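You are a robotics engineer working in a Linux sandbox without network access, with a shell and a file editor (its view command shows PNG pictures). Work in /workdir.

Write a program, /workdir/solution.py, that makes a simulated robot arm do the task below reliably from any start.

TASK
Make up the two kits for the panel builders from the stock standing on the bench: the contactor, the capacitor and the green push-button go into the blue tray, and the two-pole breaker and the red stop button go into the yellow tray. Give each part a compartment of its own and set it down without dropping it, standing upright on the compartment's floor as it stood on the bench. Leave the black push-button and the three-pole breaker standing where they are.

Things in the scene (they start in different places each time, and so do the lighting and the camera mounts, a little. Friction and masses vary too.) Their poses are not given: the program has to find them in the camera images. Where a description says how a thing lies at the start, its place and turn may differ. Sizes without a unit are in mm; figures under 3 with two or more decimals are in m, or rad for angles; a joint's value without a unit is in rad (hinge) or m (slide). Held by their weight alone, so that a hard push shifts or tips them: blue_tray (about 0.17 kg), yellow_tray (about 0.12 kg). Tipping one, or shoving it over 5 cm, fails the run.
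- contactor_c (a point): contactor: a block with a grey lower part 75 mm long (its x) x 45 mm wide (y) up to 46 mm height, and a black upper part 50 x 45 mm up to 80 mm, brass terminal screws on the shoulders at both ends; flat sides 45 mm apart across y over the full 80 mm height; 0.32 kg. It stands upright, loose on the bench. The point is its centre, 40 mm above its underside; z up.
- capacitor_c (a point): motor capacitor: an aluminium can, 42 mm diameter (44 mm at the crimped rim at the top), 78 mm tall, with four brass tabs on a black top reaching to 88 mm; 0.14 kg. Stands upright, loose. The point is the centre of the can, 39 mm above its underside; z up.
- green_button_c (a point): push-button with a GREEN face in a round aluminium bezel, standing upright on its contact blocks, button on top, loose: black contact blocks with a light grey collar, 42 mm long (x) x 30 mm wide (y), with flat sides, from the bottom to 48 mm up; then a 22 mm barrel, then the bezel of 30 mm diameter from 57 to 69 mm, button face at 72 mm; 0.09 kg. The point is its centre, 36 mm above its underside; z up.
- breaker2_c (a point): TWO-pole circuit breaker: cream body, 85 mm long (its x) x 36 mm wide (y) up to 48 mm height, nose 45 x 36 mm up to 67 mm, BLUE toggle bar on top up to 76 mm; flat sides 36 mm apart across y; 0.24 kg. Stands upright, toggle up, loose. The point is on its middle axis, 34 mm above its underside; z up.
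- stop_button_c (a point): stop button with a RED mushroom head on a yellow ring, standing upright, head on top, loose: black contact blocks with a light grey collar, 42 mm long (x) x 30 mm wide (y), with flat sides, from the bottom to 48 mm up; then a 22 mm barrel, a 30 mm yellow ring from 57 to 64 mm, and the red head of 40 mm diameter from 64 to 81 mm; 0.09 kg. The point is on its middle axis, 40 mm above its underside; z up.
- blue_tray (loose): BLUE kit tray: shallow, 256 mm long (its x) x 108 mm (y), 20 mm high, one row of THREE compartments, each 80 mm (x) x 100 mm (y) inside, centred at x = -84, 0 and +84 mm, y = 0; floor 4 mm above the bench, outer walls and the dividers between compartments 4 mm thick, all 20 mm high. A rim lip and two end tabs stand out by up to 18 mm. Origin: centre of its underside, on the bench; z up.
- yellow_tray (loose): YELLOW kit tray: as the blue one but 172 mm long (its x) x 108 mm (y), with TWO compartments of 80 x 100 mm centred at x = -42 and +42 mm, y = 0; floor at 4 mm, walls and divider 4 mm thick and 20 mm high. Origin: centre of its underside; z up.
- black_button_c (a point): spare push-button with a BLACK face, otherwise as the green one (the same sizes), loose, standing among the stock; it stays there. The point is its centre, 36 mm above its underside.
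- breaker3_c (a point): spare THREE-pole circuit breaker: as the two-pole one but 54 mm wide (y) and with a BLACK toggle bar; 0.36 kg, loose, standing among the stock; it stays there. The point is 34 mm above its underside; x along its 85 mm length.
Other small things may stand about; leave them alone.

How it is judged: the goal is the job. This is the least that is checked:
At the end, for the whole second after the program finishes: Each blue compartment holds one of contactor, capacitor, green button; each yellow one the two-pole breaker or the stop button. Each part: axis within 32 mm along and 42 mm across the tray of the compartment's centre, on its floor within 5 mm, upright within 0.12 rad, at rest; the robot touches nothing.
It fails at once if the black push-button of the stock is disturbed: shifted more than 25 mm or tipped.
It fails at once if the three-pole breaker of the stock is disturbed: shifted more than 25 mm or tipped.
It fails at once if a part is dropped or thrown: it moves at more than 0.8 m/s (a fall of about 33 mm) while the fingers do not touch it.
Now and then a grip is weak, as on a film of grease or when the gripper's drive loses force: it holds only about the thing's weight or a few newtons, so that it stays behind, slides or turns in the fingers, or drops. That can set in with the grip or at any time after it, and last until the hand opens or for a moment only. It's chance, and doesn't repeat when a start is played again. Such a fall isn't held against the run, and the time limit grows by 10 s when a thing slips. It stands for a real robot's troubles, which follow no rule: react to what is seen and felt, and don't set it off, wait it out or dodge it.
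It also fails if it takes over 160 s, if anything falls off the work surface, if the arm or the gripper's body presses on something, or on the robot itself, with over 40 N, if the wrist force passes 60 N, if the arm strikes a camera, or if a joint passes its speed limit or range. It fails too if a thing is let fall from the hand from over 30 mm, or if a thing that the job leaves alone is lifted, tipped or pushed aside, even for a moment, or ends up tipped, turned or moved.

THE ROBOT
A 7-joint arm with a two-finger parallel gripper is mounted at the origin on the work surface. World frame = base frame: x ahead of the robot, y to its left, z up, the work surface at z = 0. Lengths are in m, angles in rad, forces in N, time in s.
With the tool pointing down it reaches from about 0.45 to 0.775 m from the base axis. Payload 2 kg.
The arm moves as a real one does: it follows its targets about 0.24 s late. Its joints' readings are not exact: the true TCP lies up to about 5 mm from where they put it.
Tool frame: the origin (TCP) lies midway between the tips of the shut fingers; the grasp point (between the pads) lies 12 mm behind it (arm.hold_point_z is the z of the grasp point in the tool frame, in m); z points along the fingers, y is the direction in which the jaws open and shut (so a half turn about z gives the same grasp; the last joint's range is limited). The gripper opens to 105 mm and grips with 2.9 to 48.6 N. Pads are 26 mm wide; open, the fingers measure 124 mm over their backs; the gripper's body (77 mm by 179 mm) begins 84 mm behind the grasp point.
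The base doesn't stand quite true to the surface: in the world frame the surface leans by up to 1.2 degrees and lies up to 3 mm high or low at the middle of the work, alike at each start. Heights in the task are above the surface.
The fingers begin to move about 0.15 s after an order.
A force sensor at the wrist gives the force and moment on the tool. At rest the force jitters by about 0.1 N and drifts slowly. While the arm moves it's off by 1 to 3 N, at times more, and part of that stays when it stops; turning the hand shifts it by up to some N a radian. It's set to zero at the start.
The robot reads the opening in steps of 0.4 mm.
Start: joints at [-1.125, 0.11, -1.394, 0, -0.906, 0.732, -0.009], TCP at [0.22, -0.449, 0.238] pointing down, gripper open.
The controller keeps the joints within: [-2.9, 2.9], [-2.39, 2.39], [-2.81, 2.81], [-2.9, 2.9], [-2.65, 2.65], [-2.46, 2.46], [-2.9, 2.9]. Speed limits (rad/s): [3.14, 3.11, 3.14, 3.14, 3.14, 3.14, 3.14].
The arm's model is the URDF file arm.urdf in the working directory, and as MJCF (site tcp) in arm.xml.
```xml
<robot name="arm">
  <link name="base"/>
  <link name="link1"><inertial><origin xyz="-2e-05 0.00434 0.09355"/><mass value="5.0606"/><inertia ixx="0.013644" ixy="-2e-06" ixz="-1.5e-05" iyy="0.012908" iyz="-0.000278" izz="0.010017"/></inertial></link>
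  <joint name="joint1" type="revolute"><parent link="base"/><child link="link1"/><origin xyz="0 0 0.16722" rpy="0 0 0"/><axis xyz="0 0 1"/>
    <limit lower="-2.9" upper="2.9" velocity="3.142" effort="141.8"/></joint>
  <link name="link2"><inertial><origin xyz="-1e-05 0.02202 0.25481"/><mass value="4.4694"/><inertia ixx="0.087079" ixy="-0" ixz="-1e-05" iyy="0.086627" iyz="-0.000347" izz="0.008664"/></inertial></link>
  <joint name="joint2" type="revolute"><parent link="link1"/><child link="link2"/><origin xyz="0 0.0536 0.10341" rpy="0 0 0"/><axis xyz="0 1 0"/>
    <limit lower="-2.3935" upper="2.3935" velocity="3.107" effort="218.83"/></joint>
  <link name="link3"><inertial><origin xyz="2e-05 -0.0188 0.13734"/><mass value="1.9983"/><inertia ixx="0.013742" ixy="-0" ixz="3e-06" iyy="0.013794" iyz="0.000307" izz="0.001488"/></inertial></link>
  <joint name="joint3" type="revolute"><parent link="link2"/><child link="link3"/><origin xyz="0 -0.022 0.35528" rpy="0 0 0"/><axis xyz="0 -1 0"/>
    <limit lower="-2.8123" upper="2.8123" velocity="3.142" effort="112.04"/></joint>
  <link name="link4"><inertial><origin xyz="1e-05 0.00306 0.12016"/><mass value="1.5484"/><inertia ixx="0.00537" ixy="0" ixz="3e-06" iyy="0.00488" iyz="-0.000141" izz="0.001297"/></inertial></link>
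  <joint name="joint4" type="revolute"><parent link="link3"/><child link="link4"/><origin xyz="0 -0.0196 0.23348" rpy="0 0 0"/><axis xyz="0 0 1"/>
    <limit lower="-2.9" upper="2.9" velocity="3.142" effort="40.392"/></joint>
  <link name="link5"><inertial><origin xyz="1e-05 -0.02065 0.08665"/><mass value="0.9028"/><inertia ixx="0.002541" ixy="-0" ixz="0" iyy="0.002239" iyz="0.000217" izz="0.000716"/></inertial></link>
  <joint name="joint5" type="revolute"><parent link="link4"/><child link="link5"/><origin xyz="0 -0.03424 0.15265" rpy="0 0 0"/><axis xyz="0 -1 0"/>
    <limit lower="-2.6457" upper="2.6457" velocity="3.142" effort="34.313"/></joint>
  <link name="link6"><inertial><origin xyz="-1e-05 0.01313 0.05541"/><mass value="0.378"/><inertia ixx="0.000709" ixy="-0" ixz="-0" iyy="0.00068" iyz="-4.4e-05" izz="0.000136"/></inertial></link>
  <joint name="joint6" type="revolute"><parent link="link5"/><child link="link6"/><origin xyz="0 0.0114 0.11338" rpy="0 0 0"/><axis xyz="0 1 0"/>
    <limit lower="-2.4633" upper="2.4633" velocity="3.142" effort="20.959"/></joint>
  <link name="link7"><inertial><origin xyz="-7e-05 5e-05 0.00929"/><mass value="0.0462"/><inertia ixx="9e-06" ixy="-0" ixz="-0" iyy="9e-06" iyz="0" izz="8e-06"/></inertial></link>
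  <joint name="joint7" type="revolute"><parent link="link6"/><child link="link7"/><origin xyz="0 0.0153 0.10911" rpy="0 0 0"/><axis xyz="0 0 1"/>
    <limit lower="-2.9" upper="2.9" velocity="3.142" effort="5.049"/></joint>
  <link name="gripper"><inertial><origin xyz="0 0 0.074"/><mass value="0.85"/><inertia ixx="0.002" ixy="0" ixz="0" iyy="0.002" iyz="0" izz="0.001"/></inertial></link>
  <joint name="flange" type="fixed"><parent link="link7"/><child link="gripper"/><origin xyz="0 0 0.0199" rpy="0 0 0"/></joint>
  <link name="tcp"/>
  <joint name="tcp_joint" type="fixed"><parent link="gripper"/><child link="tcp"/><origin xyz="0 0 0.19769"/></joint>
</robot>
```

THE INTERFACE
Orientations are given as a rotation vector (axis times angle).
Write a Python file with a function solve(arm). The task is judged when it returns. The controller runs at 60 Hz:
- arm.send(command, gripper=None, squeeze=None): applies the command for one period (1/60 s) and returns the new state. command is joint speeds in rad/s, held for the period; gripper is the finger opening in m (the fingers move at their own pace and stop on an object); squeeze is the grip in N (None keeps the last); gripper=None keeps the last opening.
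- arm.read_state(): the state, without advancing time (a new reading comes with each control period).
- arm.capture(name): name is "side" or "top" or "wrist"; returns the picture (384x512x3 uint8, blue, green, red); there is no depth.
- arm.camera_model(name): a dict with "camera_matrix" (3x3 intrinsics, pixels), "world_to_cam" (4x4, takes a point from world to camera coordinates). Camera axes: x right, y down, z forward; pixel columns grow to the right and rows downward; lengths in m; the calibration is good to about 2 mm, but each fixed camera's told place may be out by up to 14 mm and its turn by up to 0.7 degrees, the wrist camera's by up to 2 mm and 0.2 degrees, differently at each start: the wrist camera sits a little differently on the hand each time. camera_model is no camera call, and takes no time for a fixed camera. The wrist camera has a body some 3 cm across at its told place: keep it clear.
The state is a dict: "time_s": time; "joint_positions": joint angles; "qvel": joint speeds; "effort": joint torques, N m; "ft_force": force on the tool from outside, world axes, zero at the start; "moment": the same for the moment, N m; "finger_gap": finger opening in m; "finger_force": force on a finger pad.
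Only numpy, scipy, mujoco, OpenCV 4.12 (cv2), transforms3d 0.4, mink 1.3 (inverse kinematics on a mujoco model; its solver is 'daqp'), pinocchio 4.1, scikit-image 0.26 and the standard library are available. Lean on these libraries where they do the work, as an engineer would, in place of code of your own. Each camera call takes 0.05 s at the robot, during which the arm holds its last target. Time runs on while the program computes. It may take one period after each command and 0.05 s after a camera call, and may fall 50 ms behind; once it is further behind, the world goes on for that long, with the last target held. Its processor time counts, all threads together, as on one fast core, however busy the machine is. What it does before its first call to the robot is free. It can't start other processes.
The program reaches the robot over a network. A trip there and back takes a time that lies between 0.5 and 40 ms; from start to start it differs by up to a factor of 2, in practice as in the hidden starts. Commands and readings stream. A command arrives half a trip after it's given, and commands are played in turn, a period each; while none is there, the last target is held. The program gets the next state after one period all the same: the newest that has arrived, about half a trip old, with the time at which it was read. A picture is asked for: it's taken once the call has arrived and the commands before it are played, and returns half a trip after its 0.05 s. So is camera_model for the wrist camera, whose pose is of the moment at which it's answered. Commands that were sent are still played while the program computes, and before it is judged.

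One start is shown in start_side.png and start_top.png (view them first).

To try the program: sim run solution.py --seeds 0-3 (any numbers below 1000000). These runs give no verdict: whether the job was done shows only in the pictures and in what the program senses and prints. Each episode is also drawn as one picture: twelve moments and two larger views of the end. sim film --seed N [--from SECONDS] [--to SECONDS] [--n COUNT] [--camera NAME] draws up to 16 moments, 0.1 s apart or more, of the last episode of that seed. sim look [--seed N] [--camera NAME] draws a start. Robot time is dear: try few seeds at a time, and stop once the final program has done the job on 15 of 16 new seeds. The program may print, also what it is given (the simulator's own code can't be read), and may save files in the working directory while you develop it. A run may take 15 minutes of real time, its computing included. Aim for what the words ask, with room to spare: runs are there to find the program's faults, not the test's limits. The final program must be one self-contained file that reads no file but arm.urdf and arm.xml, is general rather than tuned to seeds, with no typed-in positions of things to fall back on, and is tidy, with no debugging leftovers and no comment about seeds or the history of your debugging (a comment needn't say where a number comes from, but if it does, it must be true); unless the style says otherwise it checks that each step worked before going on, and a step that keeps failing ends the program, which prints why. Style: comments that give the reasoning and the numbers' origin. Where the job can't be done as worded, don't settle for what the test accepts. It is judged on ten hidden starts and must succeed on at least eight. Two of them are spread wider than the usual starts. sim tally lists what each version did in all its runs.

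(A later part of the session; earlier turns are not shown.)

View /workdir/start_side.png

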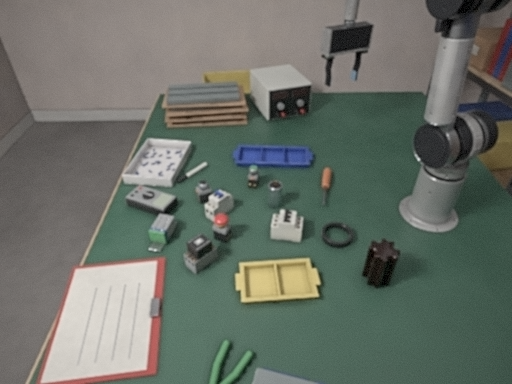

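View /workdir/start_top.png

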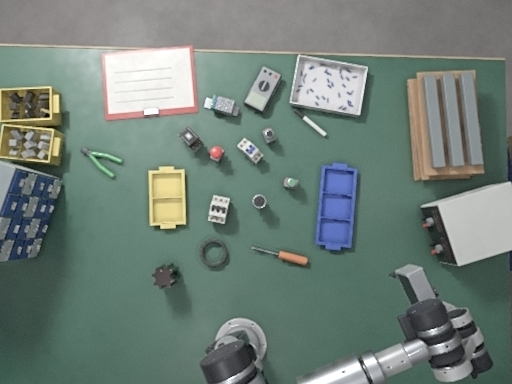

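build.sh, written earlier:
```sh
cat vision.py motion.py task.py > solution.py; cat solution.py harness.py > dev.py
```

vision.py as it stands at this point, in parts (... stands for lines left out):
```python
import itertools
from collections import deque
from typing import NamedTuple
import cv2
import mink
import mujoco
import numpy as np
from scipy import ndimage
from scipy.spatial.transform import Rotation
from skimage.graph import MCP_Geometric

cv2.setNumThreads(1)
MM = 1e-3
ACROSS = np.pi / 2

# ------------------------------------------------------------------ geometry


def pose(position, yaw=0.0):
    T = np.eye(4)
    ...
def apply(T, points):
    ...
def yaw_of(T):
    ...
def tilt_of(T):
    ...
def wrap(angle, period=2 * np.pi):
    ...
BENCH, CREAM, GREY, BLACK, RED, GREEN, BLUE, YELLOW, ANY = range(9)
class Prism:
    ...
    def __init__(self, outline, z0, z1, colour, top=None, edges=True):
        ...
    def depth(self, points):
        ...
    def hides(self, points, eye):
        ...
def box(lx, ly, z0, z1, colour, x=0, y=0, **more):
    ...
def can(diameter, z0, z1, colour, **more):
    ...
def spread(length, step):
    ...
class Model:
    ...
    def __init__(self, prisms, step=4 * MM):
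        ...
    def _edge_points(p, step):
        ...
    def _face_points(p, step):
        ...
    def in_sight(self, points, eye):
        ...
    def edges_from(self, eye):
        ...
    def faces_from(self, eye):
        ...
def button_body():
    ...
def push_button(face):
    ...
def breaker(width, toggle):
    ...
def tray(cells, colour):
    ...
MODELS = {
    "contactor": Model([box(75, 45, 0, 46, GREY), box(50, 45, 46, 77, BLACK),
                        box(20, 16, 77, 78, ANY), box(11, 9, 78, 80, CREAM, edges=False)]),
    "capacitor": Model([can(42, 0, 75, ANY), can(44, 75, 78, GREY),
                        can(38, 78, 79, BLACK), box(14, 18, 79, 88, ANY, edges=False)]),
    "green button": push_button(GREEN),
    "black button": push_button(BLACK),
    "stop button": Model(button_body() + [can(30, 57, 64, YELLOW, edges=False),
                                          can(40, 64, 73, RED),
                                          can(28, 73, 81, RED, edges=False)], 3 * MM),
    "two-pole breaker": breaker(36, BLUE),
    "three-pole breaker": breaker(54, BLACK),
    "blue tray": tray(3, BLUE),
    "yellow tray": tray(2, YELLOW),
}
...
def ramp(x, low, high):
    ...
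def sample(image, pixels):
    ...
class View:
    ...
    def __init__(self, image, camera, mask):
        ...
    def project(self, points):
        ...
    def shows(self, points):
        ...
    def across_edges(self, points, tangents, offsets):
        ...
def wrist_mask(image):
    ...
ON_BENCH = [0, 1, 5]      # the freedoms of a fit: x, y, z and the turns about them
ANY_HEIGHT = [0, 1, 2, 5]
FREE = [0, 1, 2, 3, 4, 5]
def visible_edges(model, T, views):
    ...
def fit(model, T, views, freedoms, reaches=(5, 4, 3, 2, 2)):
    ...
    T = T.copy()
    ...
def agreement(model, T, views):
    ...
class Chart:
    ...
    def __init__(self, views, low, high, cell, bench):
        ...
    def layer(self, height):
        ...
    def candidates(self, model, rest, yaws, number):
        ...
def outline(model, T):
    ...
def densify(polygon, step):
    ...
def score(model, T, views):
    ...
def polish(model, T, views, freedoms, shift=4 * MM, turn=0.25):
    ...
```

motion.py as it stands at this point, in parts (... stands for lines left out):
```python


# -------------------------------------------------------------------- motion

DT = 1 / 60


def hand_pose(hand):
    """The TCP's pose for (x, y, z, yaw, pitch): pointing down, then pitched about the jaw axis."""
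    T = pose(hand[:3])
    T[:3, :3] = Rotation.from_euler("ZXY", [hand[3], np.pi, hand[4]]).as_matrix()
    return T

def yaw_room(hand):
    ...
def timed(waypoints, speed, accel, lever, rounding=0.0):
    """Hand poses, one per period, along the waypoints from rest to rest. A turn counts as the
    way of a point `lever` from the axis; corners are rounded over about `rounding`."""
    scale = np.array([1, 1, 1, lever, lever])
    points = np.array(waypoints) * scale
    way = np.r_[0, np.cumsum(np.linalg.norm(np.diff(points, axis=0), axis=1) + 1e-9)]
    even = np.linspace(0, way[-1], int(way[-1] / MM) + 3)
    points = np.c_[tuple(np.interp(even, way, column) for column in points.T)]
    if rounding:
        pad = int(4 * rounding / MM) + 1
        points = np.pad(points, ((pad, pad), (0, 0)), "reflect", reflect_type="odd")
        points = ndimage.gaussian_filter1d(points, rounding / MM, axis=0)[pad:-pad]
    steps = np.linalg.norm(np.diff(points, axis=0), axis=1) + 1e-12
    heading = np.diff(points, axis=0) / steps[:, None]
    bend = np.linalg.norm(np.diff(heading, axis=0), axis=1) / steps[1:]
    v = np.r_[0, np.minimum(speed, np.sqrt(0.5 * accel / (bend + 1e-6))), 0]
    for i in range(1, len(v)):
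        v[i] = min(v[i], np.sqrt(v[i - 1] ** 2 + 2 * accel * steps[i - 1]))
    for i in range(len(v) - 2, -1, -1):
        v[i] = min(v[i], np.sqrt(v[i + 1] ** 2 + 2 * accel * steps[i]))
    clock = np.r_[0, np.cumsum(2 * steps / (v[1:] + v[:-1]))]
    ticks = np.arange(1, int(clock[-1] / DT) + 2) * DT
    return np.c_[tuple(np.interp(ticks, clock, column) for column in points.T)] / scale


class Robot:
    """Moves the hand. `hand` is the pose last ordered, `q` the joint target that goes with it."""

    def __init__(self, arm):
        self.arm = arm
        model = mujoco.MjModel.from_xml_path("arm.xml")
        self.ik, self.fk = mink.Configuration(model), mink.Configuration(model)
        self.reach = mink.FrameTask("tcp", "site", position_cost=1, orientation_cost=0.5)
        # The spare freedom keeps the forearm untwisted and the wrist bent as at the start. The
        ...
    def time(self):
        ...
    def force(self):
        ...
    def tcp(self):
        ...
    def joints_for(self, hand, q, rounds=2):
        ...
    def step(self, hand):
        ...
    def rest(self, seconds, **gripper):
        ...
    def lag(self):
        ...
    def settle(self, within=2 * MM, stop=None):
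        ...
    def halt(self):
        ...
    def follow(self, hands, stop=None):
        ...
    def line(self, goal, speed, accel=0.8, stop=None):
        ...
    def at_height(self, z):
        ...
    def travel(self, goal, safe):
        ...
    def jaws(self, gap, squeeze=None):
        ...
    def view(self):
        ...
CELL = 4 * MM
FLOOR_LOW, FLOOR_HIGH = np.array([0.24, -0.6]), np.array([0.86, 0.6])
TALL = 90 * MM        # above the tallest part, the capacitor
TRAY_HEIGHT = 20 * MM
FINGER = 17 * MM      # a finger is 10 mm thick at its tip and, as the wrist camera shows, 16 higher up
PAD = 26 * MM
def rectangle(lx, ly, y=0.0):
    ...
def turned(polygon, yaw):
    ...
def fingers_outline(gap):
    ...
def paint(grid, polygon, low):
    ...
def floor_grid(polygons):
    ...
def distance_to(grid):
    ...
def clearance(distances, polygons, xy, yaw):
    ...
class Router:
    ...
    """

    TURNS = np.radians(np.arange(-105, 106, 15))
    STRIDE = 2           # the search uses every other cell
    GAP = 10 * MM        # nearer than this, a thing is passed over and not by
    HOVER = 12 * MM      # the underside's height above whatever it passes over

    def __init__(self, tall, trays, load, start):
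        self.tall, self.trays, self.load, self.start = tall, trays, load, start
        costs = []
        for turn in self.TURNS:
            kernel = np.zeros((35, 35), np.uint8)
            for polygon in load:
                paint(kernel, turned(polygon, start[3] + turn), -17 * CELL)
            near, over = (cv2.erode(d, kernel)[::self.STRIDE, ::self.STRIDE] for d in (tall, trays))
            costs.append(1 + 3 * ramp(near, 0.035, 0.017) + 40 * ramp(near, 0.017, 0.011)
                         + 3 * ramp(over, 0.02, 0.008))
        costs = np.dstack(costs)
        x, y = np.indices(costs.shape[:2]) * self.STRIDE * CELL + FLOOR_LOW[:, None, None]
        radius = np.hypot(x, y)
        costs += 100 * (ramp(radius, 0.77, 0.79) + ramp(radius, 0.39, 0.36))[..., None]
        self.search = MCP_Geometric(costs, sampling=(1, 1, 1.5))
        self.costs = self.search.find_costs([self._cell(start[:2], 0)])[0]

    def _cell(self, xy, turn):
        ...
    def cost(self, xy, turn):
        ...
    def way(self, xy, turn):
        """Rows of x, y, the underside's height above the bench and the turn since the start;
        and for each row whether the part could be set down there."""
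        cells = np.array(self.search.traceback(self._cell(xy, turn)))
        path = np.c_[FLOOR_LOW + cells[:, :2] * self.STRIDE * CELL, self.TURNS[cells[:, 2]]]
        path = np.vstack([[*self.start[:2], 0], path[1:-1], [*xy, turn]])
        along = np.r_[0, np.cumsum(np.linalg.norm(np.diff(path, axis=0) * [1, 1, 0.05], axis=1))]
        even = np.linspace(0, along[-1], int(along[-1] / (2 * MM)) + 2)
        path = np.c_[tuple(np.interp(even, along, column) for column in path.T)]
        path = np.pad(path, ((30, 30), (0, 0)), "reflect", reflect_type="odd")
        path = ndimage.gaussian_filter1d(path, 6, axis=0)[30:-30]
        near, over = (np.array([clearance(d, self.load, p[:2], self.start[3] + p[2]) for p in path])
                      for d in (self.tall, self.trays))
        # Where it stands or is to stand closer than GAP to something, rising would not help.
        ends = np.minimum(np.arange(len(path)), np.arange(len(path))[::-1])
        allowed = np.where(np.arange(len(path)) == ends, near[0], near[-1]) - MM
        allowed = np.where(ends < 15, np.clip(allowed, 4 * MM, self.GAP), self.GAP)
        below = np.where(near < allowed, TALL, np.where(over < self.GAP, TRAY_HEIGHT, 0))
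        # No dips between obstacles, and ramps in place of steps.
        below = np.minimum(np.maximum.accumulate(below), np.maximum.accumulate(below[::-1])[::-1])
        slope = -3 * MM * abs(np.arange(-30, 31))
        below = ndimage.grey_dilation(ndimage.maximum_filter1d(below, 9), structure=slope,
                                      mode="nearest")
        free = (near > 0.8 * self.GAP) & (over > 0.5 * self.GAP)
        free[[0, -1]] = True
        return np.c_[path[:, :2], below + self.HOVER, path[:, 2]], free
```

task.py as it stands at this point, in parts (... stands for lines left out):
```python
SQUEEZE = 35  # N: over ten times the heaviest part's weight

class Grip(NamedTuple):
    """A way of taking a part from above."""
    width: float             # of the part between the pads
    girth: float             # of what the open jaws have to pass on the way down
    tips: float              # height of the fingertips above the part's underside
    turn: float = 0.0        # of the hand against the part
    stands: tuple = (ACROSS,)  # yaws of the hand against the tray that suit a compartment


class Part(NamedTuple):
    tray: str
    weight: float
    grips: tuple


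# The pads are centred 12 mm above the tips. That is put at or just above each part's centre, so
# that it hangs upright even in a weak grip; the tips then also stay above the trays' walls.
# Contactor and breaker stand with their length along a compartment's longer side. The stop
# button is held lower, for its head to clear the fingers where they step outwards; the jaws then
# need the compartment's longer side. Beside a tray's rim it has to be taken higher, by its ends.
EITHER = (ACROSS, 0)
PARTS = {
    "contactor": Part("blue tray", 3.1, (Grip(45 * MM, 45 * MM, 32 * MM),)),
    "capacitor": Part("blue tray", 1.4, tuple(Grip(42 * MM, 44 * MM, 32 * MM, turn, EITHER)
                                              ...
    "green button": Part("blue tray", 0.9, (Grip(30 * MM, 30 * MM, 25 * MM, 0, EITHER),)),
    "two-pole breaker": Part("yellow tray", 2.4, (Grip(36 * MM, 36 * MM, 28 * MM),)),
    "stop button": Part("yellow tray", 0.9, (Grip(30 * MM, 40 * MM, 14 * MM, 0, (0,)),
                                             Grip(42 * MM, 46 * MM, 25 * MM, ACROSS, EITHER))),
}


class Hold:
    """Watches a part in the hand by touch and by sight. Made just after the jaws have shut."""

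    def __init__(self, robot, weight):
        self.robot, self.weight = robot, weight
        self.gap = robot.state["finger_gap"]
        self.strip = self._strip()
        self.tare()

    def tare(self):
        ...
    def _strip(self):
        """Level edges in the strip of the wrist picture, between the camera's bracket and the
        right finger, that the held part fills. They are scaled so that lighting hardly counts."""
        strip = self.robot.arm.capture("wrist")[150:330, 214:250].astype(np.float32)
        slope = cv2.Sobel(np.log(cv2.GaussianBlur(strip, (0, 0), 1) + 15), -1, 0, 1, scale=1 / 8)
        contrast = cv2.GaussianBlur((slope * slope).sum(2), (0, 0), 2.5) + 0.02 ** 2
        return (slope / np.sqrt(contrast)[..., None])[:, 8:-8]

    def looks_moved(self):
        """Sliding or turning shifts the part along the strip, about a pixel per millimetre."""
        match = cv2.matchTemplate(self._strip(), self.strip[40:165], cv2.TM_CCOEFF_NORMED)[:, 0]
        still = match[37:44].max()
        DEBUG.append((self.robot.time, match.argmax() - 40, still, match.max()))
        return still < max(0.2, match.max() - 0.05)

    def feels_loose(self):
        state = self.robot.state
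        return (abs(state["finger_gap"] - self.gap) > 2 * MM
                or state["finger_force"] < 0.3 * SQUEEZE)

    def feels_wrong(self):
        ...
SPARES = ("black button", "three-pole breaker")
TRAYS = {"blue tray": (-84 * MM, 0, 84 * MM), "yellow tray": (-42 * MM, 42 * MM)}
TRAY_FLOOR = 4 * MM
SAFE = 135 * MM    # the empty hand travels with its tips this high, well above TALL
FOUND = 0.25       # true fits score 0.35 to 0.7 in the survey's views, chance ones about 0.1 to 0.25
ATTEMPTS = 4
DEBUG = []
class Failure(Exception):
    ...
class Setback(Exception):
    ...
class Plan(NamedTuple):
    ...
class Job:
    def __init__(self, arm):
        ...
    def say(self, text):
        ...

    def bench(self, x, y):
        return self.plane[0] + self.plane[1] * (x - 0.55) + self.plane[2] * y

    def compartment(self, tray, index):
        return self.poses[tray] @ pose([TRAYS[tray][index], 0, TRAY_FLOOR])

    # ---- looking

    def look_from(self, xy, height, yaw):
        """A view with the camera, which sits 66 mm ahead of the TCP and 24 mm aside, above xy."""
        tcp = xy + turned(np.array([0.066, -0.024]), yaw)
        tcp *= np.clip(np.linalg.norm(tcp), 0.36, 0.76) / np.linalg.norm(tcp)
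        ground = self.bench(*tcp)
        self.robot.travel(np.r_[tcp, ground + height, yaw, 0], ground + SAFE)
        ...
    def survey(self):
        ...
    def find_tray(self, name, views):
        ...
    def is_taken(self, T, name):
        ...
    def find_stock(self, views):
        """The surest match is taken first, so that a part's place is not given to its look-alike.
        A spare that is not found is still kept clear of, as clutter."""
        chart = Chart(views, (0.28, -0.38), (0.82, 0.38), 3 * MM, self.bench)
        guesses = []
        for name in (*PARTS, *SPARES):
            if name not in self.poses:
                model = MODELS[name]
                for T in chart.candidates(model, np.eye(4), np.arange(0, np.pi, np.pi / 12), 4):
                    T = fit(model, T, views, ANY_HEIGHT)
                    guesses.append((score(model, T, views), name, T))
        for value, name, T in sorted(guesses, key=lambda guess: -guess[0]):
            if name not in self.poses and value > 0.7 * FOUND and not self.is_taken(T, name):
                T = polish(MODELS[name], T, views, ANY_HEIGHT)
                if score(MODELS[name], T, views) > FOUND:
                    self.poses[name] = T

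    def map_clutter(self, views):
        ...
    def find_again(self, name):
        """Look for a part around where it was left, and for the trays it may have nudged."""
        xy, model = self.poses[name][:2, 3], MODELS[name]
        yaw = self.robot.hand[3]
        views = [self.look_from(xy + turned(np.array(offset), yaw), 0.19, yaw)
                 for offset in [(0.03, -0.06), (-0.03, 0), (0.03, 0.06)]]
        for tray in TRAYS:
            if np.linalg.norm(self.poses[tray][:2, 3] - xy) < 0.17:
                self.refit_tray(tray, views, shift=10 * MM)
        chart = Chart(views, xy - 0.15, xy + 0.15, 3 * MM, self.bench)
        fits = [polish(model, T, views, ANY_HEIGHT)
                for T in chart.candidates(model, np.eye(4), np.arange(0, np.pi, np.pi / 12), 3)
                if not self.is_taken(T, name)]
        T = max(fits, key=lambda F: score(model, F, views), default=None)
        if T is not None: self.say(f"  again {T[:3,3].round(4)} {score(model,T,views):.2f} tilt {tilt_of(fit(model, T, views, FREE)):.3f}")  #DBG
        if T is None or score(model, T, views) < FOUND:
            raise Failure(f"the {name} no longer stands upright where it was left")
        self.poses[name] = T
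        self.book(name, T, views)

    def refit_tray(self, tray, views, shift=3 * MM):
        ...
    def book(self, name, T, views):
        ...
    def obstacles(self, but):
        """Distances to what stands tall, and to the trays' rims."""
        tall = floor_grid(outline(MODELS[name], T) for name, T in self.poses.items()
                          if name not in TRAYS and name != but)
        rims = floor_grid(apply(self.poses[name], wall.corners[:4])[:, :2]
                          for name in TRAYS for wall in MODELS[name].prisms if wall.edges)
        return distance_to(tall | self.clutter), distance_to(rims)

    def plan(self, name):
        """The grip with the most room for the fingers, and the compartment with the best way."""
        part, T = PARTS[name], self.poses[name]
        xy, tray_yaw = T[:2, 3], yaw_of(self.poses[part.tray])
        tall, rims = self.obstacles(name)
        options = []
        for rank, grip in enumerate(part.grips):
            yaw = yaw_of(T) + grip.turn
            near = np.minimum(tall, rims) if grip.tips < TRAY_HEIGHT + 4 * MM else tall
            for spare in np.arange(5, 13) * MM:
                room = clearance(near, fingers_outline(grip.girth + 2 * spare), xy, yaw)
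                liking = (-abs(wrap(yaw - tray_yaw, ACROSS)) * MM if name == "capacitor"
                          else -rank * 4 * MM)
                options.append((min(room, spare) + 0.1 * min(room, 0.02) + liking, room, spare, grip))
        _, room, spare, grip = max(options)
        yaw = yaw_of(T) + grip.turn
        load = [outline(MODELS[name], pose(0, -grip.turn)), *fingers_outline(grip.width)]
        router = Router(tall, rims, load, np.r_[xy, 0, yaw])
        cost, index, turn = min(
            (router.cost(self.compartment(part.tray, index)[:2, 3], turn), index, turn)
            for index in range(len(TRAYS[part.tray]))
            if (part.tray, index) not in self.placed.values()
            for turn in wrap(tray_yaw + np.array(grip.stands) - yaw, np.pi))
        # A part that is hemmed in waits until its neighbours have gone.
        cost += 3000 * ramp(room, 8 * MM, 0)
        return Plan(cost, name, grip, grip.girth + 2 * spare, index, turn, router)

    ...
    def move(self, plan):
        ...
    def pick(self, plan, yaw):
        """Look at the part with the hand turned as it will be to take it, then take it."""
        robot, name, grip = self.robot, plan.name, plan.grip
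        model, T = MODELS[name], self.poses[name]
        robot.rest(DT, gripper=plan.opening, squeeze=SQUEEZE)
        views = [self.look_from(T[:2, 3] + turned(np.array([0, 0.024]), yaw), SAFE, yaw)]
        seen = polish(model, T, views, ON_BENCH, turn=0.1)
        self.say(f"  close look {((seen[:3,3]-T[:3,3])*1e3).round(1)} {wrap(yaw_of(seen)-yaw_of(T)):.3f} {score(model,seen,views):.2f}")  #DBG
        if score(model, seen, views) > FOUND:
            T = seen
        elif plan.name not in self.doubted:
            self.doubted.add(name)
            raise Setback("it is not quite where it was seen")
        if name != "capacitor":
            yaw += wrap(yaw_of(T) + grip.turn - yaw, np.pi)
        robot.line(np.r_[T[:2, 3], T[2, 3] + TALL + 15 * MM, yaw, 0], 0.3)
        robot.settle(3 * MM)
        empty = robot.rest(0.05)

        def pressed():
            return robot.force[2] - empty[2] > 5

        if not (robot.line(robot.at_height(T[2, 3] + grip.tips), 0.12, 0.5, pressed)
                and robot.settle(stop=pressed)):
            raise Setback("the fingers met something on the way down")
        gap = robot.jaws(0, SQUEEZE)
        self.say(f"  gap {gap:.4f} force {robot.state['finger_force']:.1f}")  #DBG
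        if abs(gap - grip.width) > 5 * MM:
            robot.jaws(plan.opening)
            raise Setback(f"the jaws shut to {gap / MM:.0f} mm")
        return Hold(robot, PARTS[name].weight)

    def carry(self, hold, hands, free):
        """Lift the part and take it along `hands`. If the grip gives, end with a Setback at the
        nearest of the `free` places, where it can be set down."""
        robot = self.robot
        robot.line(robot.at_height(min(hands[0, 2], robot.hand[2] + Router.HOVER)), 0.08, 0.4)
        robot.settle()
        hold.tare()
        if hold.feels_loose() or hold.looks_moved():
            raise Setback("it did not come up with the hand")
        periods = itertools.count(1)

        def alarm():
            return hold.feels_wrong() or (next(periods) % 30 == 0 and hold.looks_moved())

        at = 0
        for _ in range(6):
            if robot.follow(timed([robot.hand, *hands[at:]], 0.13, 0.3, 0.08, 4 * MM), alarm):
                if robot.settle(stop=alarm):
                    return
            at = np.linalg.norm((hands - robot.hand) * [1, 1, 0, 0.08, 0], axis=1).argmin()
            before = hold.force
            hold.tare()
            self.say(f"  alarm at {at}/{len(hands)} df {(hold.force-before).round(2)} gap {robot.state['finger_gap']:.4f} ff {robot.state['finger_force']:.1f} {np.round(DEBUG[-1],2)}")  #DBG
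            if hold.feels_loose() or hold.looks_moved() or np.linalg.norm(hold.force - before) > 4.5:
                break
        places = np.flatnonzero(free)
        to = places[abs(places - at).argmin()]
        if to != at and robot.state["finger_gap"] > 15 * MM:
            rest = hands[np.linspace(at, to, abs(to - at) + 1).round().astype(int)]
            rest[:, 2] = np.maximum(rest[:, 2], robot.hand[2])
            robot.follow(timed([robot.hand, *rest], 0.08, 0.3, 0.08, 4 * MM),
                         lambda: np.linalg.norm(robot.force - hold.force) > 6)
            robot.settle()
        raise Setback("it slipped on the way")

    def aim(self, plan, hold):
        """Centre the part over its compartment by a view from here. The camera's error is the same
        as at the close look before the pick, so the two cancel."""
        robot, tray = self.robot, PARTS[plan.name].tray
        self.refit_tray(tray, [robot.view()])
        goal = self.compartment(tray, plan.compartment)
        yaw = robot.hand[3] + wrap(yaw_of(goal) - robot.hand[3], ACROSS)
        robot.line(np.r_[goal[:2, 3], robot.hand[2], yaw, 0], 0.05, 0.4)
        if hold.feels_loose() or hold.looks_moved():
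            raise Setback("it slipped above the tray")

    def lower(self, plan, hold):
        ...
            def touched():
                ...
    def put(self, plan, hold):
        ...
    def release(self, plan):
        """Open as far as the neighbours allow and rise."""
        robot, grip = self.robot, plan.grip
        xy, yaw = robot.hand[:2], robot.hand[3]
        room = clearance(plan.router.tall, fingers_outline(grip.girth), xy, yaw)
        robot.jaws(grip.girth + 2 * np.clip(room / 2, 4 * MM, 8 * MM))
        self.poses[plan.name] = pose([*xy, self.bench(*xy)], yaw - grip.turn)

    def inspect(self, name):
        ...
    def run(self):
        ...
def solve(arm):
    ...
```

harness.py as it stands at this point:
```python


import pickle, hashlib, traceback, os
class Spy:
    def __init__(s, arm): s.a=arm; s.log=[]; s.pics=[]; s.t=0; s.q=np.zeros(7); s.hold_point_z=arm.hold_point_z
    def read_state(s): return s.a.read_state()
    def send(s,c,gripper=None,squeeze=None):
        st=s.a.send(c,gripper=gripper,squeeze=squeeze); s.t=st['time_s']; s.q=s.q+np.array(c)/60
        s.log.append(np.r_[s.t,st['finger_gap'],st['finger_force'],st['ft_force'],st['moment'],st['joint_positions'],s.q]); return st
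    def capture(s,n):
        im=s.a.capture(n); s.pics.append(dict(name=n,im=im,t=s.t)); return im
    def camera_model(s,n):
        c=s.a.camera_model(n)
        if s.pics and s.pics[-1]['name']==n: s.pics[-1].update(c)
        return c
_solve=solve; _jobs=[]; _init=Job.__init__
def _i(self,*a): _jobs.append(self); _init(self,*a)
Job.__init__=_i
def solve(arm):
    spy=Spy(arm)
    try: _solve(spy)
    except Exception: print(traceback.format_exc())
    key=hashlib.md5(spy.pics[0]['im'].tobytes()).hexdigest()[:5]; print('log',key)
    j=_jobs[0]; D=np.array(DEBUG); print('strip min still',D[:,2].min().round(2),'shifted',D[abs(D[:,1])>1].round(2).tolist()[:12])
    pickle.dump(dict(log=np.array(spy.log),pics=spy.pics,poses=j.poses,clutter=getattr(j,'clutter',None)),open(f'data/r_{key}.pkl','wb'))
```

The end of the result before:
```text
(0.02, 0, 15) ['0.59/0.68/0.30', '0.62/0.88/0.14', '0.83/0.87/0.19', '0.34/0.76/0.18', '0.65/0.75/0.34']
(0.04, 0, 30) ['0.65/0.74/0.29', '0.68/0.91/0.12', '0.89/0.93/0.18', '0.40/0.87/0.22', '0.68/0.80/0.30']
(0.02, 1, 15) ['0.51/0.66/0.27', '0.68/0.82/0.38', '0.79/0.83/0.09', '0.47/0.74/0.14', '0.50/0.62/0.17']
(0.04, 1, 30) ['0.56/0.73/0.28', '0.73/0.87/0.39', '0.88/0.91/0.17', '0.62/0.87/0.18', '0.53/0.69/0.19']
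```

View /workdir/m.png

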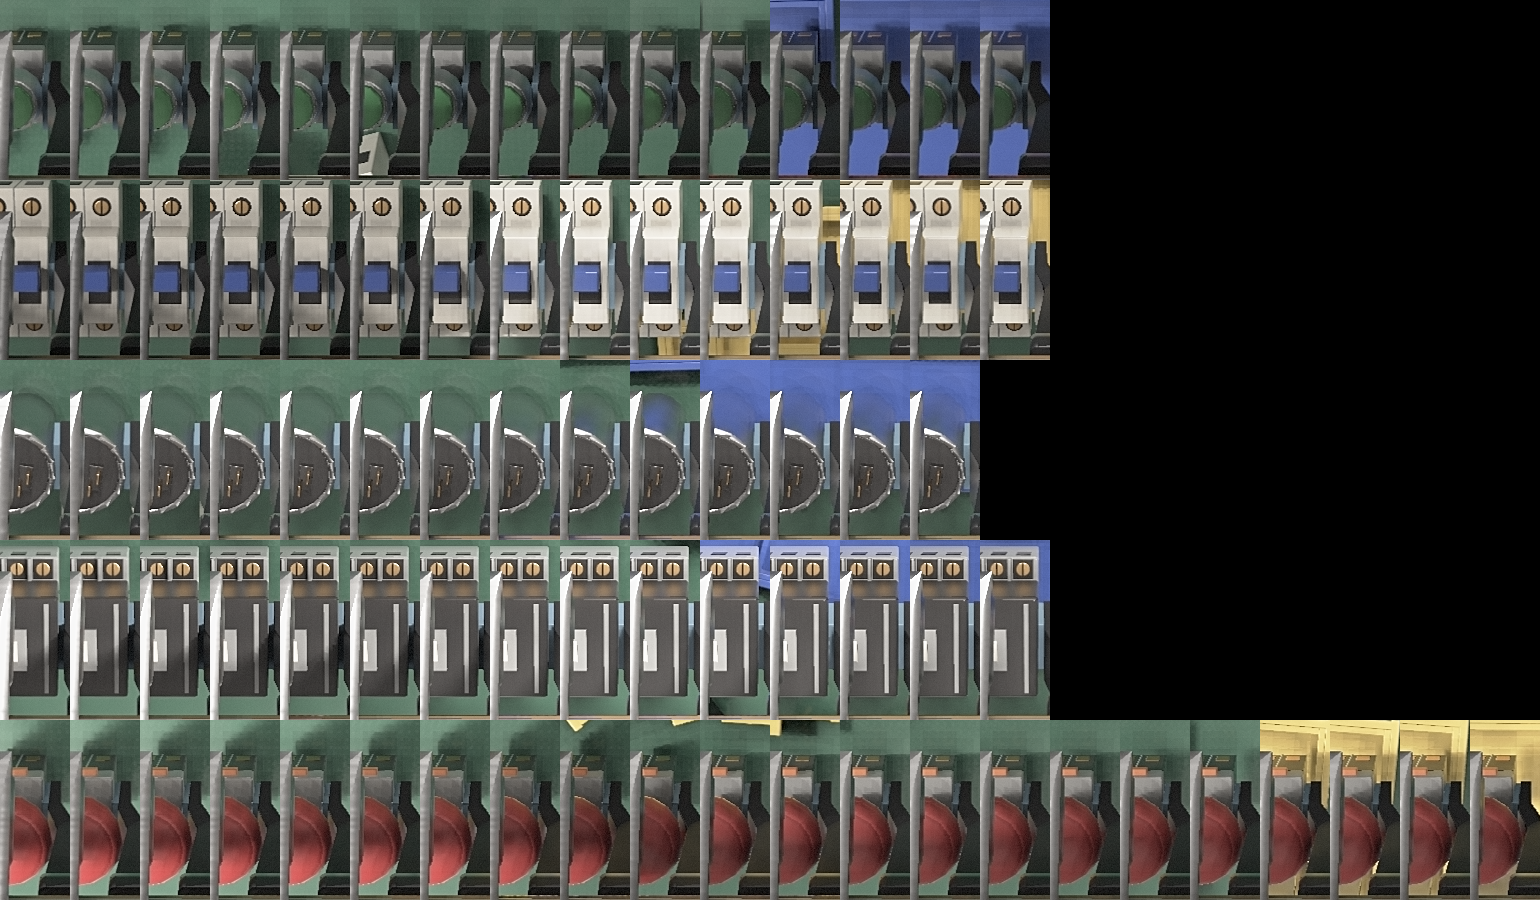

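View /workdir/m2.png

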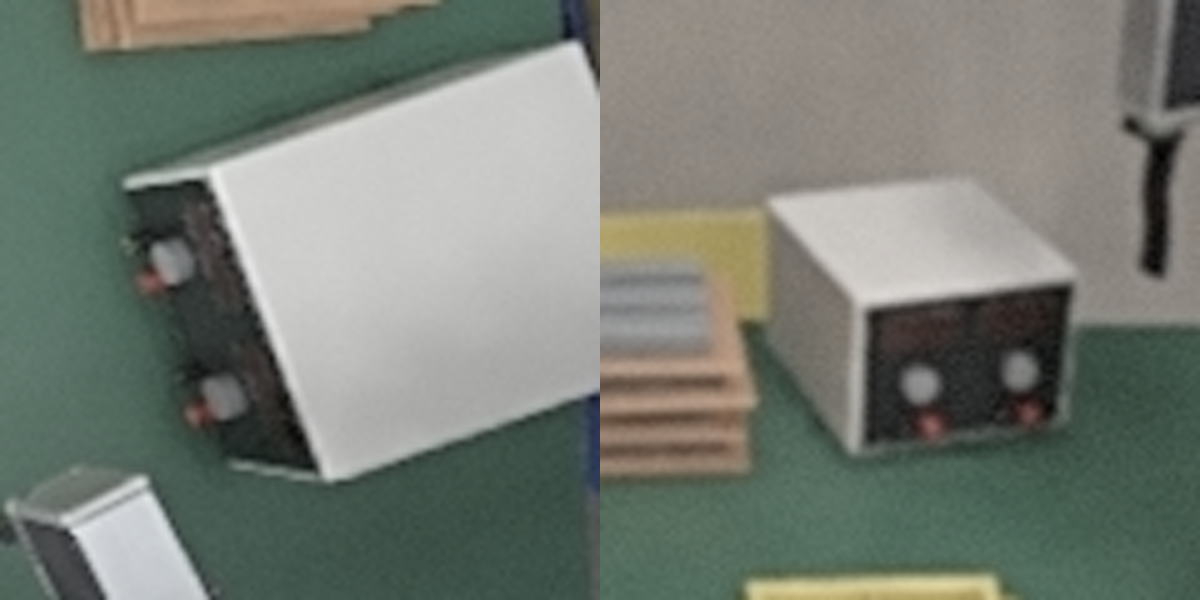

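```bash
cd /workdir; cat > ed.py <<'E'
class Ed:
    def __init__(s,f): s.f=f; s.s=open(f).read()
    def __call__(s,a,b):
        assert s.s.count(a)==1,(s.s.count(a),a)
        s.s=s.s.replace(a,b); open(s.f,'w').write(s.s)
    def between(s,a,b,new):
        i=s.s.index(a); j=s.s.index(b,i); s.s=s.s[:i]+new+s.s[j:]; open(s.f,'w').write(s.s)
E
python - <<'E'
from ed import Ed
v=Ed('vision.py')
v.s+='''

def polish_any_yaw(model, T, views):
    """As polish, for a yaw that may be quite wrong: a button's shows only in its small base."""
    fits = [fit(model, T @ pose(0, turn), views, ANY_HEIGHT) for turn in np.arange(6) * np.pi / 6]
    return polish(model, max(fits, key=lambda F: score(model, F, views)), views, ANY_HEIGHT)
'''
v("ACROSS = np.pi / 2","QUARTER = np.pi / 2")
m=Ed('motion.py')
m("DT = 1 / 60\n","DT = 1 / 60\nLEAD = 0.09  # s: most of the arm's measured lag of 0.12 s, which comes on top of a 0.13 s delay\n")
m("""    return np.c_[tuple(np.interp(ticks, clock, column) for column in points.T)] / scale
""","""    hands = np.c_[tuple(np.interp(ticks, clock, column) for column in points.T)] / scale
    # Aiming ahead by the lag keeps the arm from cutting corners and brings it to rest sooner.
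    hands = np.vstack([waypoints[0], hands, hands[-1], hands[-1]])
    return hands[1:-1] + LEAD * (hands[2:] - hands[:-2]) / (2 * DT) * (np.arange(len(hands) - 2) < len(ticks))[:, None]
""")
m.between("    hands = np.c_[tuple(np.interp(ticks","\n\nclass Robot","""    # Aiming ahead by the lag keeps the arm from cutting corners and brings it to rest sooner.
    gone = np.r_[0, np.cumsum(steps)]
    aim = np.interp(ticks, clock, gone) + LEAD * np.interp(ticks, clock, v)
    return np.c_[tuple(np.interp(aim, gone, column) for column in points.T)] / scale
""")
m("    # Aiming ahead by the lag keeps the arm from cutting corners and brings it to rest sooner.","    # Aiming ahead by the lag brings the arm to rest sooner.")
m("def __init__(self, tall, trays, load, start):","def __init__(self, tall, trays, load, start, span):")
m("""        costs += 100 * (ramp(radius, 0.77, 0.79) + ramp(radius, 0.39, 0.36))[..., None]
""","""        # Stay within reach, and within the `span` of y that has been surveyed: beyond it there
        # may be things tall enough to meet the gripper's body.
        costs += 100 * (ramp(radius, 0.77, 0.79) + ramp(radius, 0.39, 0.36)
                        + ramp(y, span[0], span[0] - 0.02) + ramp(y, span[1], span[1] + 0.02))[..., None]
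""")
m("""        slope = -3 * MM * abs(np.arange(-30, 31))
        below = ndimage.grey_dilation(ndimage.maximum_filter1d(below, 9), structure=slope,
                                      mode="nearest")
""","""        below = ndimage.uniform_filter1d(ndimage.maximum_filter1d(below, 25), 21)
""")
t=Ed('task.py')
t("""    stands: tuple = (ACROSS,)  # yaws of the hand against the tray that suit a compartment
""","")
t.between("# Contactor and breaker stand","class Hold",'''# The stop button is held lower, for its head to clear the fingers where they step outwards;
# beside a tray's rim it has to be taken higher, by its ends.
PARTS = {
    "contactor": Part("blue tray", 3.1, (Grip(45 * MM, 45 * MM, 32 * MM),)),
    "capacitor": Part("blue tray", 1.4, tuple(Grip(42 * MM, 44 * MM, 32 * MM, turn)
                                              for turn in np.arange(12) * np.pi / 12)),
    "green button": Part("blue tray", 0.9, (Grip(30 * MM, 30 * MM, 25 * MM),)),
    "two-pole breaker": Part("yellow tray", 2.4, (Grip(36 * MM, 36 * MM, 28 * MM),)),
    "stop button": Part("yellow tray", 0.9, (Grip(30 * MM, 40 * MM, 14 * MM),
                                             Grip(42 * MM, 46 * MM, 25 * MM, QUARTER))),
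}


''')
t("self.strip = self._strip()","self.first = self.last = self._strip()")
t.between("        slope = cv2.Sobel","    def feels_loose",'''        slope = cv2.Sobel(np.log(cv2.GaussianBlur(strip, (0, 0), 1) + 30), -1, 0, 1, scale=1 / 8)
        power = (slope * slope).sum(2)
        return np.sqrt(power / (cv2.GaussianBlur(power, (0, 0), 2.5) + 0.04 ** 2))[:, 8:-8]

    def looks_moved(self):
        """Sliding or turning shifts the part along the strip, about a pixel per millimetre; index
        40 is no shift. A strip that has merely changed is no slip if it changed gradually."""
        strip = self._strip()
        first, last = (cv2.matchTemplate(strip, old[40:165], cv2.TM_CCOEFF_NORMED)[:, 0]
                       for old in (self.first, self.last))
        still = first[37:44].max()
        DEBUG.append((self.robot.time, first.argmax() - 40, still, first.max(), last[37:44].max()))
        if first.max() > max(0.35, still + 0.05) or max(still, last[37:44].max()) < 0.3:
            return True
        self.last = strip
        return False

''')
t("""                T = polish(MODELS[name], T, views, ANY_HEIGHT)
""","""                T = polish_any_yaw(MODELS[name], T, views)
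""")
t("fits = [polish(model, T, views, ANY_HEIGHT)","fits = [polish_any_yaw(model, T, views)")
t("liking = (-abs(wrap(yaw - tray_yaw, ACROSS)) * MM if name == \"capacitor\"","liking = (-abs(wrap(yaw - across, np.pi)) * MM if name == \"capacitor\"")
t("xy, tray_yaw = T[:2, 3], yaw_of(self.poses[part.tray])","""# Every part ends with its length along the compartment's longer side, across the tray.
        xy, across = T[:2, 3], yaw_of(self.poses[part.tray]) + QUARTER""")
t.between("        router = Router(tall","        # A part that is hemmed","""        ys = [xy[1]] + [self.compartment(tray, end)[1, 3] for tray in TRAYS for end in (0, -1)]
        router = Router(tall, rims, load, np.r_[xy, 0, yaw], (min(ys) - 0.01, max(ys) + 0.01))
        turn = wrap(across - yaw, np.pi)
        cost, index = min((router.cost(self.compartment(part.tray, index)[:2, 3], turn)
                           - 100 * self.is_walled_off(part.tray, index), index)
                          for index in range(len(TRAYS[part.tray]))
                          if (part.tray, index) not in self.placed.values())
""")
t("""    def plan(self, name):""","""    def is_walled_off(self, tray, index):
        \"\"\"Whether a spare stands in front of the compartment. Such a one is best filled first,
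        while there is still a way over the next.\"\"\"
        inside = np.linalg.inv(self.compartment(tray, index))
        corners = [apply(inside @ self.poses[name], MODELS[name].corners)[:, :2]
                   for name in SPARES if name in self.poses]
        return any((abs(c) < [0.055, 0.13]).all(1).any() for c in corners)

    def plan(self, name):""")
t("np.array([0, 0.024]), yaw), SAFE, yaw)]","np.array([0, 0.05]), yaw), SAFE, yaw)]")
t("""        robot.line(np.r_[T[:2, 3], T[2, 3] + TALL + 15 * MM, yaw, 0], 0.3)
""","""        ground = self.ground_under(T[:2, 3])
        robot.line(np.r_[T[:2, 3], ground + TALL + 15 * MM, yaw, 0], 0.3, 1.0)
""")
t("robot.line(robot.at_height(T[2, 3] + grip.tips), 0.12, 0.5, pressed)","robot.line(robot.at_height(ground + grip.tips), 0.14, 0.6, pressed)")
t("""    # ---- looking
""","""    def ground_under(self, xy):
        \"\"\"The height of the bench at xy, or of a tray's floor if xy is in one.\"\"\"
        point = np.r_[xy, 0]
        in_tray = any((abs(apply(np.linalg.inv(self.poses[tray]), point)[:2])
                       < [centres[-1] + 40 * MM, 50 * MM]).all() for tray, centres in TRAYS.items())
        return self.bench(*xy) + TRAY_FLOOR * in_tray

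    # ---- looking
""")
t("0.13, 0.3, 0.08, 4 * MM), alarm)","0.16, 0.4, 0.06, 5 * MM), alarm)")
t("next(periods) % 30","next(periods) % 36")
t("wrap(yaw_of(goal) - robot.hand[3], ACROSS)","wrap(yaw_of(goal) + QUARTER - robot.hand[3], np.pi)")
t("""        robot.jaws(grip.girth + 2 * np.clip(room / 2, 4 * MM, 8 * MM))
""","""        most = 5 * MM if grip.tips < TRAY_HEIGHT else 8 * MM  # low tips are between the walls
        robot.jaws(grip.girth + 2 * np.clip(room / 2, 4 * MM, most))
""")
h=Ed('harness.py')
h("    pickle.dump(","    for p in spy.pics: p['im']=cv2.imencode('.jpg',p['im'],[1,97])[1]\n    pickle.dump(")
E
sh build.sh; sim run dev.py --seeds 25,28,100,101 | grep -v "tray \[\|^ .* s  [a-z -]* \[ \?0\.[0-9]*  *-\?0"
```

```text
seed 25: ran (102.57 s, 8.09 s of it while the program computed)
  peaks (forces smoothed over 0.04 s; joint_speed as a share of its limit): {'wrist_N': 13.61, 'joint_speed': 0.62}
  printed:
      12.6 s  green button: cost -1 open 0.054 w 0.03 yaw 3.70 turn 0.98 top 0.032 len 264 yawroom 1.57
      17.8 s    close look [ 1.1 -2.5  0. ] 0.007 0.52
      20.2 s    gap 0.0298 force 35.0
      23.8 s    alarm at 92/132 df [0.32 0.88 0.03] gap 0.0298 ff 35.0 [23.04  0.    0.56  0.56  0.63]
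      27.3 s    down 4.9 f 11.9 gap 0.0298 ff 35.0
      30.4 s    book [-3.1  1.5 -4.6] [-3.8  1.7 -4.5] tilt 0.015 score 0.50
      30.4 s  the green button stands in the blue tray, compartment 2
      30.4 s  capacitor: cost 2 open 0.068 w 0.042 yaw 4.69 turn -0.01 top 0.032 len 352 yawroom 1.27
      32.8 s    close look [ 1.9 -4.7 -0. ] 0.103 0.59
      35.3 s    gap 0.0408 force 35.0
      37.1 s    alarm at 16/176 df [-0.27 -0.21  0.42] gap 0.0408 ff 35.0 [36.25  0.    0.82  0.82  0.82]
      43.2 s    down 3.8 f 9.3 gap 0.0408 ff 35.0
      45.9 s    book [-0.1  0.4 -2.6] [ 0.3  0.5 -3.1] tilt 0.004 score 0.61
      45.9 s  the capacitor stands in the blue tray, compartment 3
      45.9 s  stop button: cost 69 open 0.064 w 0.03 yaw 2.18 turn -0.52 top 0.032 len 264 yawroom 2.06
      48.6 s    close look [-0.4 -0.1  0. ] 0.023 0.58
      51.2 s    gap 0.0298 force 34.6
      56.9 s    down 5.4 f 14.0 gap 0.0298 ff 34.6
      59.7 s    book [ 0.6 -1.3 -1.2] [ 1.1  0.1 -0.7] tilt 0.026 score 0.54
      59.7 s  the stop button stands in the yellow tray, compartment 2
      59.7 s  two-pole breaker: cost 122 open 0.054 w 0.036000000000000004 yaw 1.50 turn 0.16 top 0.032 len 536 yawroom 1.11
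      61.9 s    close look [2.3 1.6 0. ] -0.006 0.53
      64.3 s    gap 0.0357 force 35.0
      72.1 s    down 4.2 f 5.7 gap 0.0357 ff 30.3
      74.8 s    book [ 0.1 -1.6 -2. ] [ 0.4 -2.8 -1.9] tilt 0.019 score 0.49
      74.8 s  the two-pole breaker stands in the yellow tray, compartment 1
      74.8 s  contactor: cost 110 open 0.069 w 0.045 yaw 1.02 turn 0.52 top 0.032 len 488 yawroom 0.88
      76.8 s    close look [ 5.  -0.3  0. ] 0.004 0.56
      79.2 s    gap 0.0449 force 35.0
      81.2 s    down 9.5 f 4.6 gap 0.0449 ff 22.2
      81.7 s  the contactor: it did not come up with the hand
      85.2 s  contactor: cost 110 open 0.069 w 0.045 yaw 1.03 turn 0.51 top 0.032 len 490 yawroom 0.88
      89.7 s    gap 0.0449 force 35.0
      98.2 s    down 1.6 f 16.2 gap 0.0449 ff 34.9
     101.0 s    book [ 1.6  1.5 -1.2] [ 1.9  0.5 -1.1] tilt 0.017 score 0.62
     101.0 s  the contactor stands in the blue tray, compartment 1
     101.0 s  both kits are made up
    log 56875
    strip min still 0.1 shifted [[80.21, -13.0, 0.1, 0.39, 0.1]]
seed 28: ran (104.07 s, 8.19 s of it while the program computed)
  peaks (forces smoothed over 0.04 s; joint_speed as a share of its limit): {'wrist_N': 16.85, 'joint_speed': 0.46}
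  printed:
      13.2 s  three-pole breaker [4.066e-01 1.520e-01 3.000e-04] 0.700 0.47
      13.2 s  stop button: cost 68 open 0.064 w 0.03 yaw 2.34 turn -0.64 top 0.032 len 180 yawroom 1.83
      18.8 s    close look [-0.3 -1.3  0. ] 0.032 0.61
      21.4 s    gap 0.0298 force 34.9
      26.4 s    down 5.7 f 12.4 gap 0.0298 ff 34.8
      29.3 s  the stop button stands in the yellow tray, compartment 2
      29.3 s  contactor: cost 79 open 0.069 w 0.045 yaw 3.43 turn 1.15 top 0.032 len 272 yawroom 2.01
      34.0 s    gap 0.0449 force 34.9
      36.5 s    alarm at 50/136 df [-0.51  0.1   0.72] gap 0.0449 ff 34.9 [36.29  0.    0.27  0.27  0.23]
      38.2 s    down 0.9 f 18.2 gap 0.0449 ff 34.9
      38.7 s  the contactor: it slipped on the way
      42.1 s    again [ 5.278e-01  2.131e-01 -4.000e-04] 0.58 tilt 0.007
      42.1 s  contactor: cost 66 open 0.069 w 0.045 yaw 4.02 turn 0.56 top 0.032 len 178 yawroom 1.94
      46.1 s    gap 0.0449 force 34.9
      51.2 s    down 4.6 f 14.1 gap 0.0449 ff 34.9
      53.9 s    book [-0.8 -0.5  0.5] [-1.4 -0.2  0.6] tilt 0.012 score 0.64
      53.9 s  the contactor stands in the blue tray, compartment 1
      53.9 s  green button: cost 107 open 0.054 w 0.03 yaw 3.47 turn 1.11 top 0.032 len 512 yawroom 2.08
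      58.9 s    gap 0.0298 force 35.0
      67.0 s    down 5.4 f 16.6 gap 0.0298 ff 35.0
      69.7 s    book [-0.2 -1.7 -3.6] [-0.1 -2.1 -4.7] tilt 0.004 score 0.50
      69.7 s  the green button stands in the blue tray, compartment 2
      69.7 s  capacitor: cost 139 open 0.068 w 0.042 yaw 4.55 turn 0.03 top 0.032 len 788 yawroom 1.23
      74.9 s    gap 0.0408 force 35.0
      81.8 s    alarm at 332/394 df [-0.55  0.28  0.11] gap 0.0408 ff 35.0 [81.05  0.    0.57  0.57  0.86]
      85.6 s    down 4.3 f 17.8 gap 0.0408 ff 35.0
      88.3 s    book [-0.2 -1.5 -5.3] [-0.4 -0.9 -5.3] tilt 0.010 score 0.58
      88.3 s  the capacitor stands in the blue tray, compartment 3
      88.3 s  two-pole breaker: cost 92 open 0.060 w 0.036000000000000004 yaw 2.69 turn -0.98 top 0.032 len 376 yawroom 1.64
      90.6 s    close look [-1.  -0.7  0. ] 0.001 0.50
      92.9 s    gap 0.0357 force 35.0
      99.8 s    down 5.5 f 16.8 gap 0.0357 ff 35.0
     102.5 s    book [ 0.5 -1.6 -2.6] [ 0.5 -2.6 -2.7] tilt 0.018 score 0.49
     102.5 s  the two-pole breaker stands in the yellow tray, compartment 1
     102.5 s  both kits are made up
    log 817eb
    strip min still 0.26 shifted []
seed 100: ran (89.85 s, 8.37 s of it while the program computed)
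  peaks (forces smoothed over 0.04 s; joint_speed as a share of its limit): {'wrist_N': 15.02, 'joint_speed': 0.62}
  printed:
      12.6 s  black button [ 6.021e-01 -5.000e-04  6.800e-03] 2.928 0.47
      12.6 s  stop button: cost 61 open 0.064 w 0.03 yaw 1.66 turn 0.03 top 0.032 len 206 yawroom 1.57
      18.6 s    close look [1.5 1.9 0. ] -0.001 0.52
      21.0 s    gap 0.0298 force 34.9
      26.5 s    down 3.6 f 15.6 gap 0.0298 ff 34.9
      29.3 s    book [-0.5  0.5 -2.4] [-0.5 -0.3 -5.2] tilt 0.014 score 0.55
      29.3 s  the stop button stands in the yellow tray, compartment 2
      29.3 s  green button: cost 63 open 0.054 w 0.03 yaw 2.23 turn -0.79 top 0.032 len 218 yawroom 0.79
      31.6 s    close look [0.2 1.1 0. ] -0.019 0.47
      34.1 s    gap 0.0298 force 35.0
      39.7 s    down 5.4 f 9.5 gap 0.0298 ff 35.0
      42.5 s    book [ 0.1  1.9 -3.3] [ 0.1  3.1 -3.8] tilt 0.020 score 0.56
      42.5 s  the green button stands in the blue tray, compartment 1
      42.5 s  contactor: cost 115 open 0.069 w 0.045 yaw 3.79 turn 0.79 top 0.032 len 472 yawroom 1.77
      45.3 s    close look [ 1.6 -1.4  0. ] 0.009 0.57
      47.8 s    gap 0.0449 force 34.9
      55.7 s    down 5.7 f 13.1 gap 0.0449 ff 34.9
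      58.4 s    book [-1.6 -1.3 -0.2] [-2.3 -0.5 -0.3] tilt 0.019 score 0.60
      58.4 s  the contactor stands in the blue tray, compartment 2
      58.4 s  two-pole breaker: cost 121 open 0.060 w 0.036000000000000004 yaw 5.05 turn -0.21 top 0.032 len 428 yawroom 0.61
      60.5 s    close look [ 5.9 -1.9 -0. ] -0.003 0.50
      62.9 s    gap 0.0357 force 35.0
      70.6 s    down 3.1 f 18.0 gap 0.0357 ff 35.0
      73.3 s    book [ 0.3 -1.3 -3.4] [ 2.5 -1.1 -3.4] tilt 0.034 score 0.45
      73.3 s  the two-pole breaker stands in the yellow tray, compartment 1
      73.3 s  capacitor: cost 104 open 0.068 w 0.042 yaw 4.48 turn 0.10 top 0.032 len 514 yawroom 1.39
      75.1 s    close look [ 3.8 -0.8  0. ] 0.010 0.39
      77.4 s    gap 0.0408 force 35.0
      85.6 s    down 5.8 f 15.0 gap 0.0408 ff 35.0
      88.3 s    book [-1.3  0.5 -4. ] [-2.3  1.8 -4.7] tilt 0.023 score 0.47
      88.3 s  the capacitor stands in the blue tray, compartment 3
      88.3 s  both kits are made up
    log f705c
    strip min still 0.36 shifted []
seed 101: ran (97.45 s, 7.83 s of it while the program computed)
  peaks (forces smoothed over 0.04 s; joint_speed as a share of its limit): {'wrist_N': 15.69, 'joint_speed': 0.6}
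  printed:
      13.2 s  two-pole breaker: cost 82 open 0.060 w 0.036000000000000004 yaw 3.86 turn 0.82 top 0.032 len 318 yawroom 1.75
      18.7 s    close look [ 2.1 -2.5  0. ] 0.007 0.53
      21.2 s    gap 0.0357 force 34.9
      27.9 s    down 4.1 f 11.0 gap 0.0357 ff 34.9
      30.6 s    book [ 0.6  1.1 -2.7] [ 1.5  1.3 -2.4] tilt 0.017 score 0.43
      30.6 s  the two-pole breaker stands in the yellow tray, compartment 1
      30.6 s  green button: cost 91 open 0.054 w 0.03 yaw 4.09 turn 0.65 top 0.032 len 424 yawroom 0.60
      33.2 s    close look [ 2.2 -3.4  0. ] -0.000 0.48
      35.6 s    gap 0.0298 force 35.0
      42.9 s    down 3.8 f 12.0 gap 0.0298 ff 35.0
      45.9 s    book [ 1.5  0.  -2.3] [-0.  -0.3 -1.3] tilt 0.028 score 0.42
      45.9 s  the green button stands in the blue tray, compartment 3
      45.9 s  capacitor: cost 101 open 0.068 w 0.042 yaw 4.40 turn 0.35 top 0.032 len 524 yawroom 0.49
      48.3 s    close look [ 3.6 -0.8 -0. ] -0.067 0.53
      50.7 s    gap 0.0408 force 35.0
      58.5 s    down 3.2 f 3.4 gap 0.0412 ff 23.8
      61.4 s    book [ 0.3 -1.8 -0.7] [ 1.6 -1.6 -1.5] tilt 0.016 score 0.57
      61.4 s  the capacitor stands in the blue tray, compartment 2
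      61.4 s  stop button: cost 104 open 0.064 w 0.03 yaw 4.26 turn 0.42 top 0.032 len 522 yawroom 1.12
      63.6 s    close look [ 2.8 -1.6  0. ] 0.036 0.53
      66.3 s    gap 0.0298 force 34.8
      74.2 s    down 5.1 f 7.6 gap 0.0298 ff 34.8
      76.9 s    book [ 1.4 -0.2 -3.1] [ 1.8 -1.2 -3.2] tilt 0.016 score 0.59
      76.9 s  the stop button stands in the yellow tray, compartment 2
      76.9 s  contactor: cost 3246 open 0.069 w 0.045 yaw 3.06 turn -1.45 top 0.102 len 768 yawroom 1.97
      79.1 s    close look [ 1.  -1.7  0. ] 0.007 0.62
      81.5 s    gap 0.0449 force 34.9
      93.2 s    down 4.9 f 19.0 gap 0.0449 ff 34.9
      95.9 s    book [-0.6 -2.6 -0.6] [ 0.1 -3.8 -0.4] tilt 0.023 score 0.61
      95.9 s  the contactor stands in the blue tray, compartment 1
      95.9 s  both kits are made up
    log 03db5
    strip min still 0.43 shifted []
seed 25 drawn, picture: /workdir/pics/film_16_25.png
seed 28 drawn, picture: /workdir/pics/film_16_28.png
seed 100 drawn, picture: /workdir/pics/film_16_100.png
seed 101 drawn, picture: /workdir/pics/film_16_101.png
4 run
```

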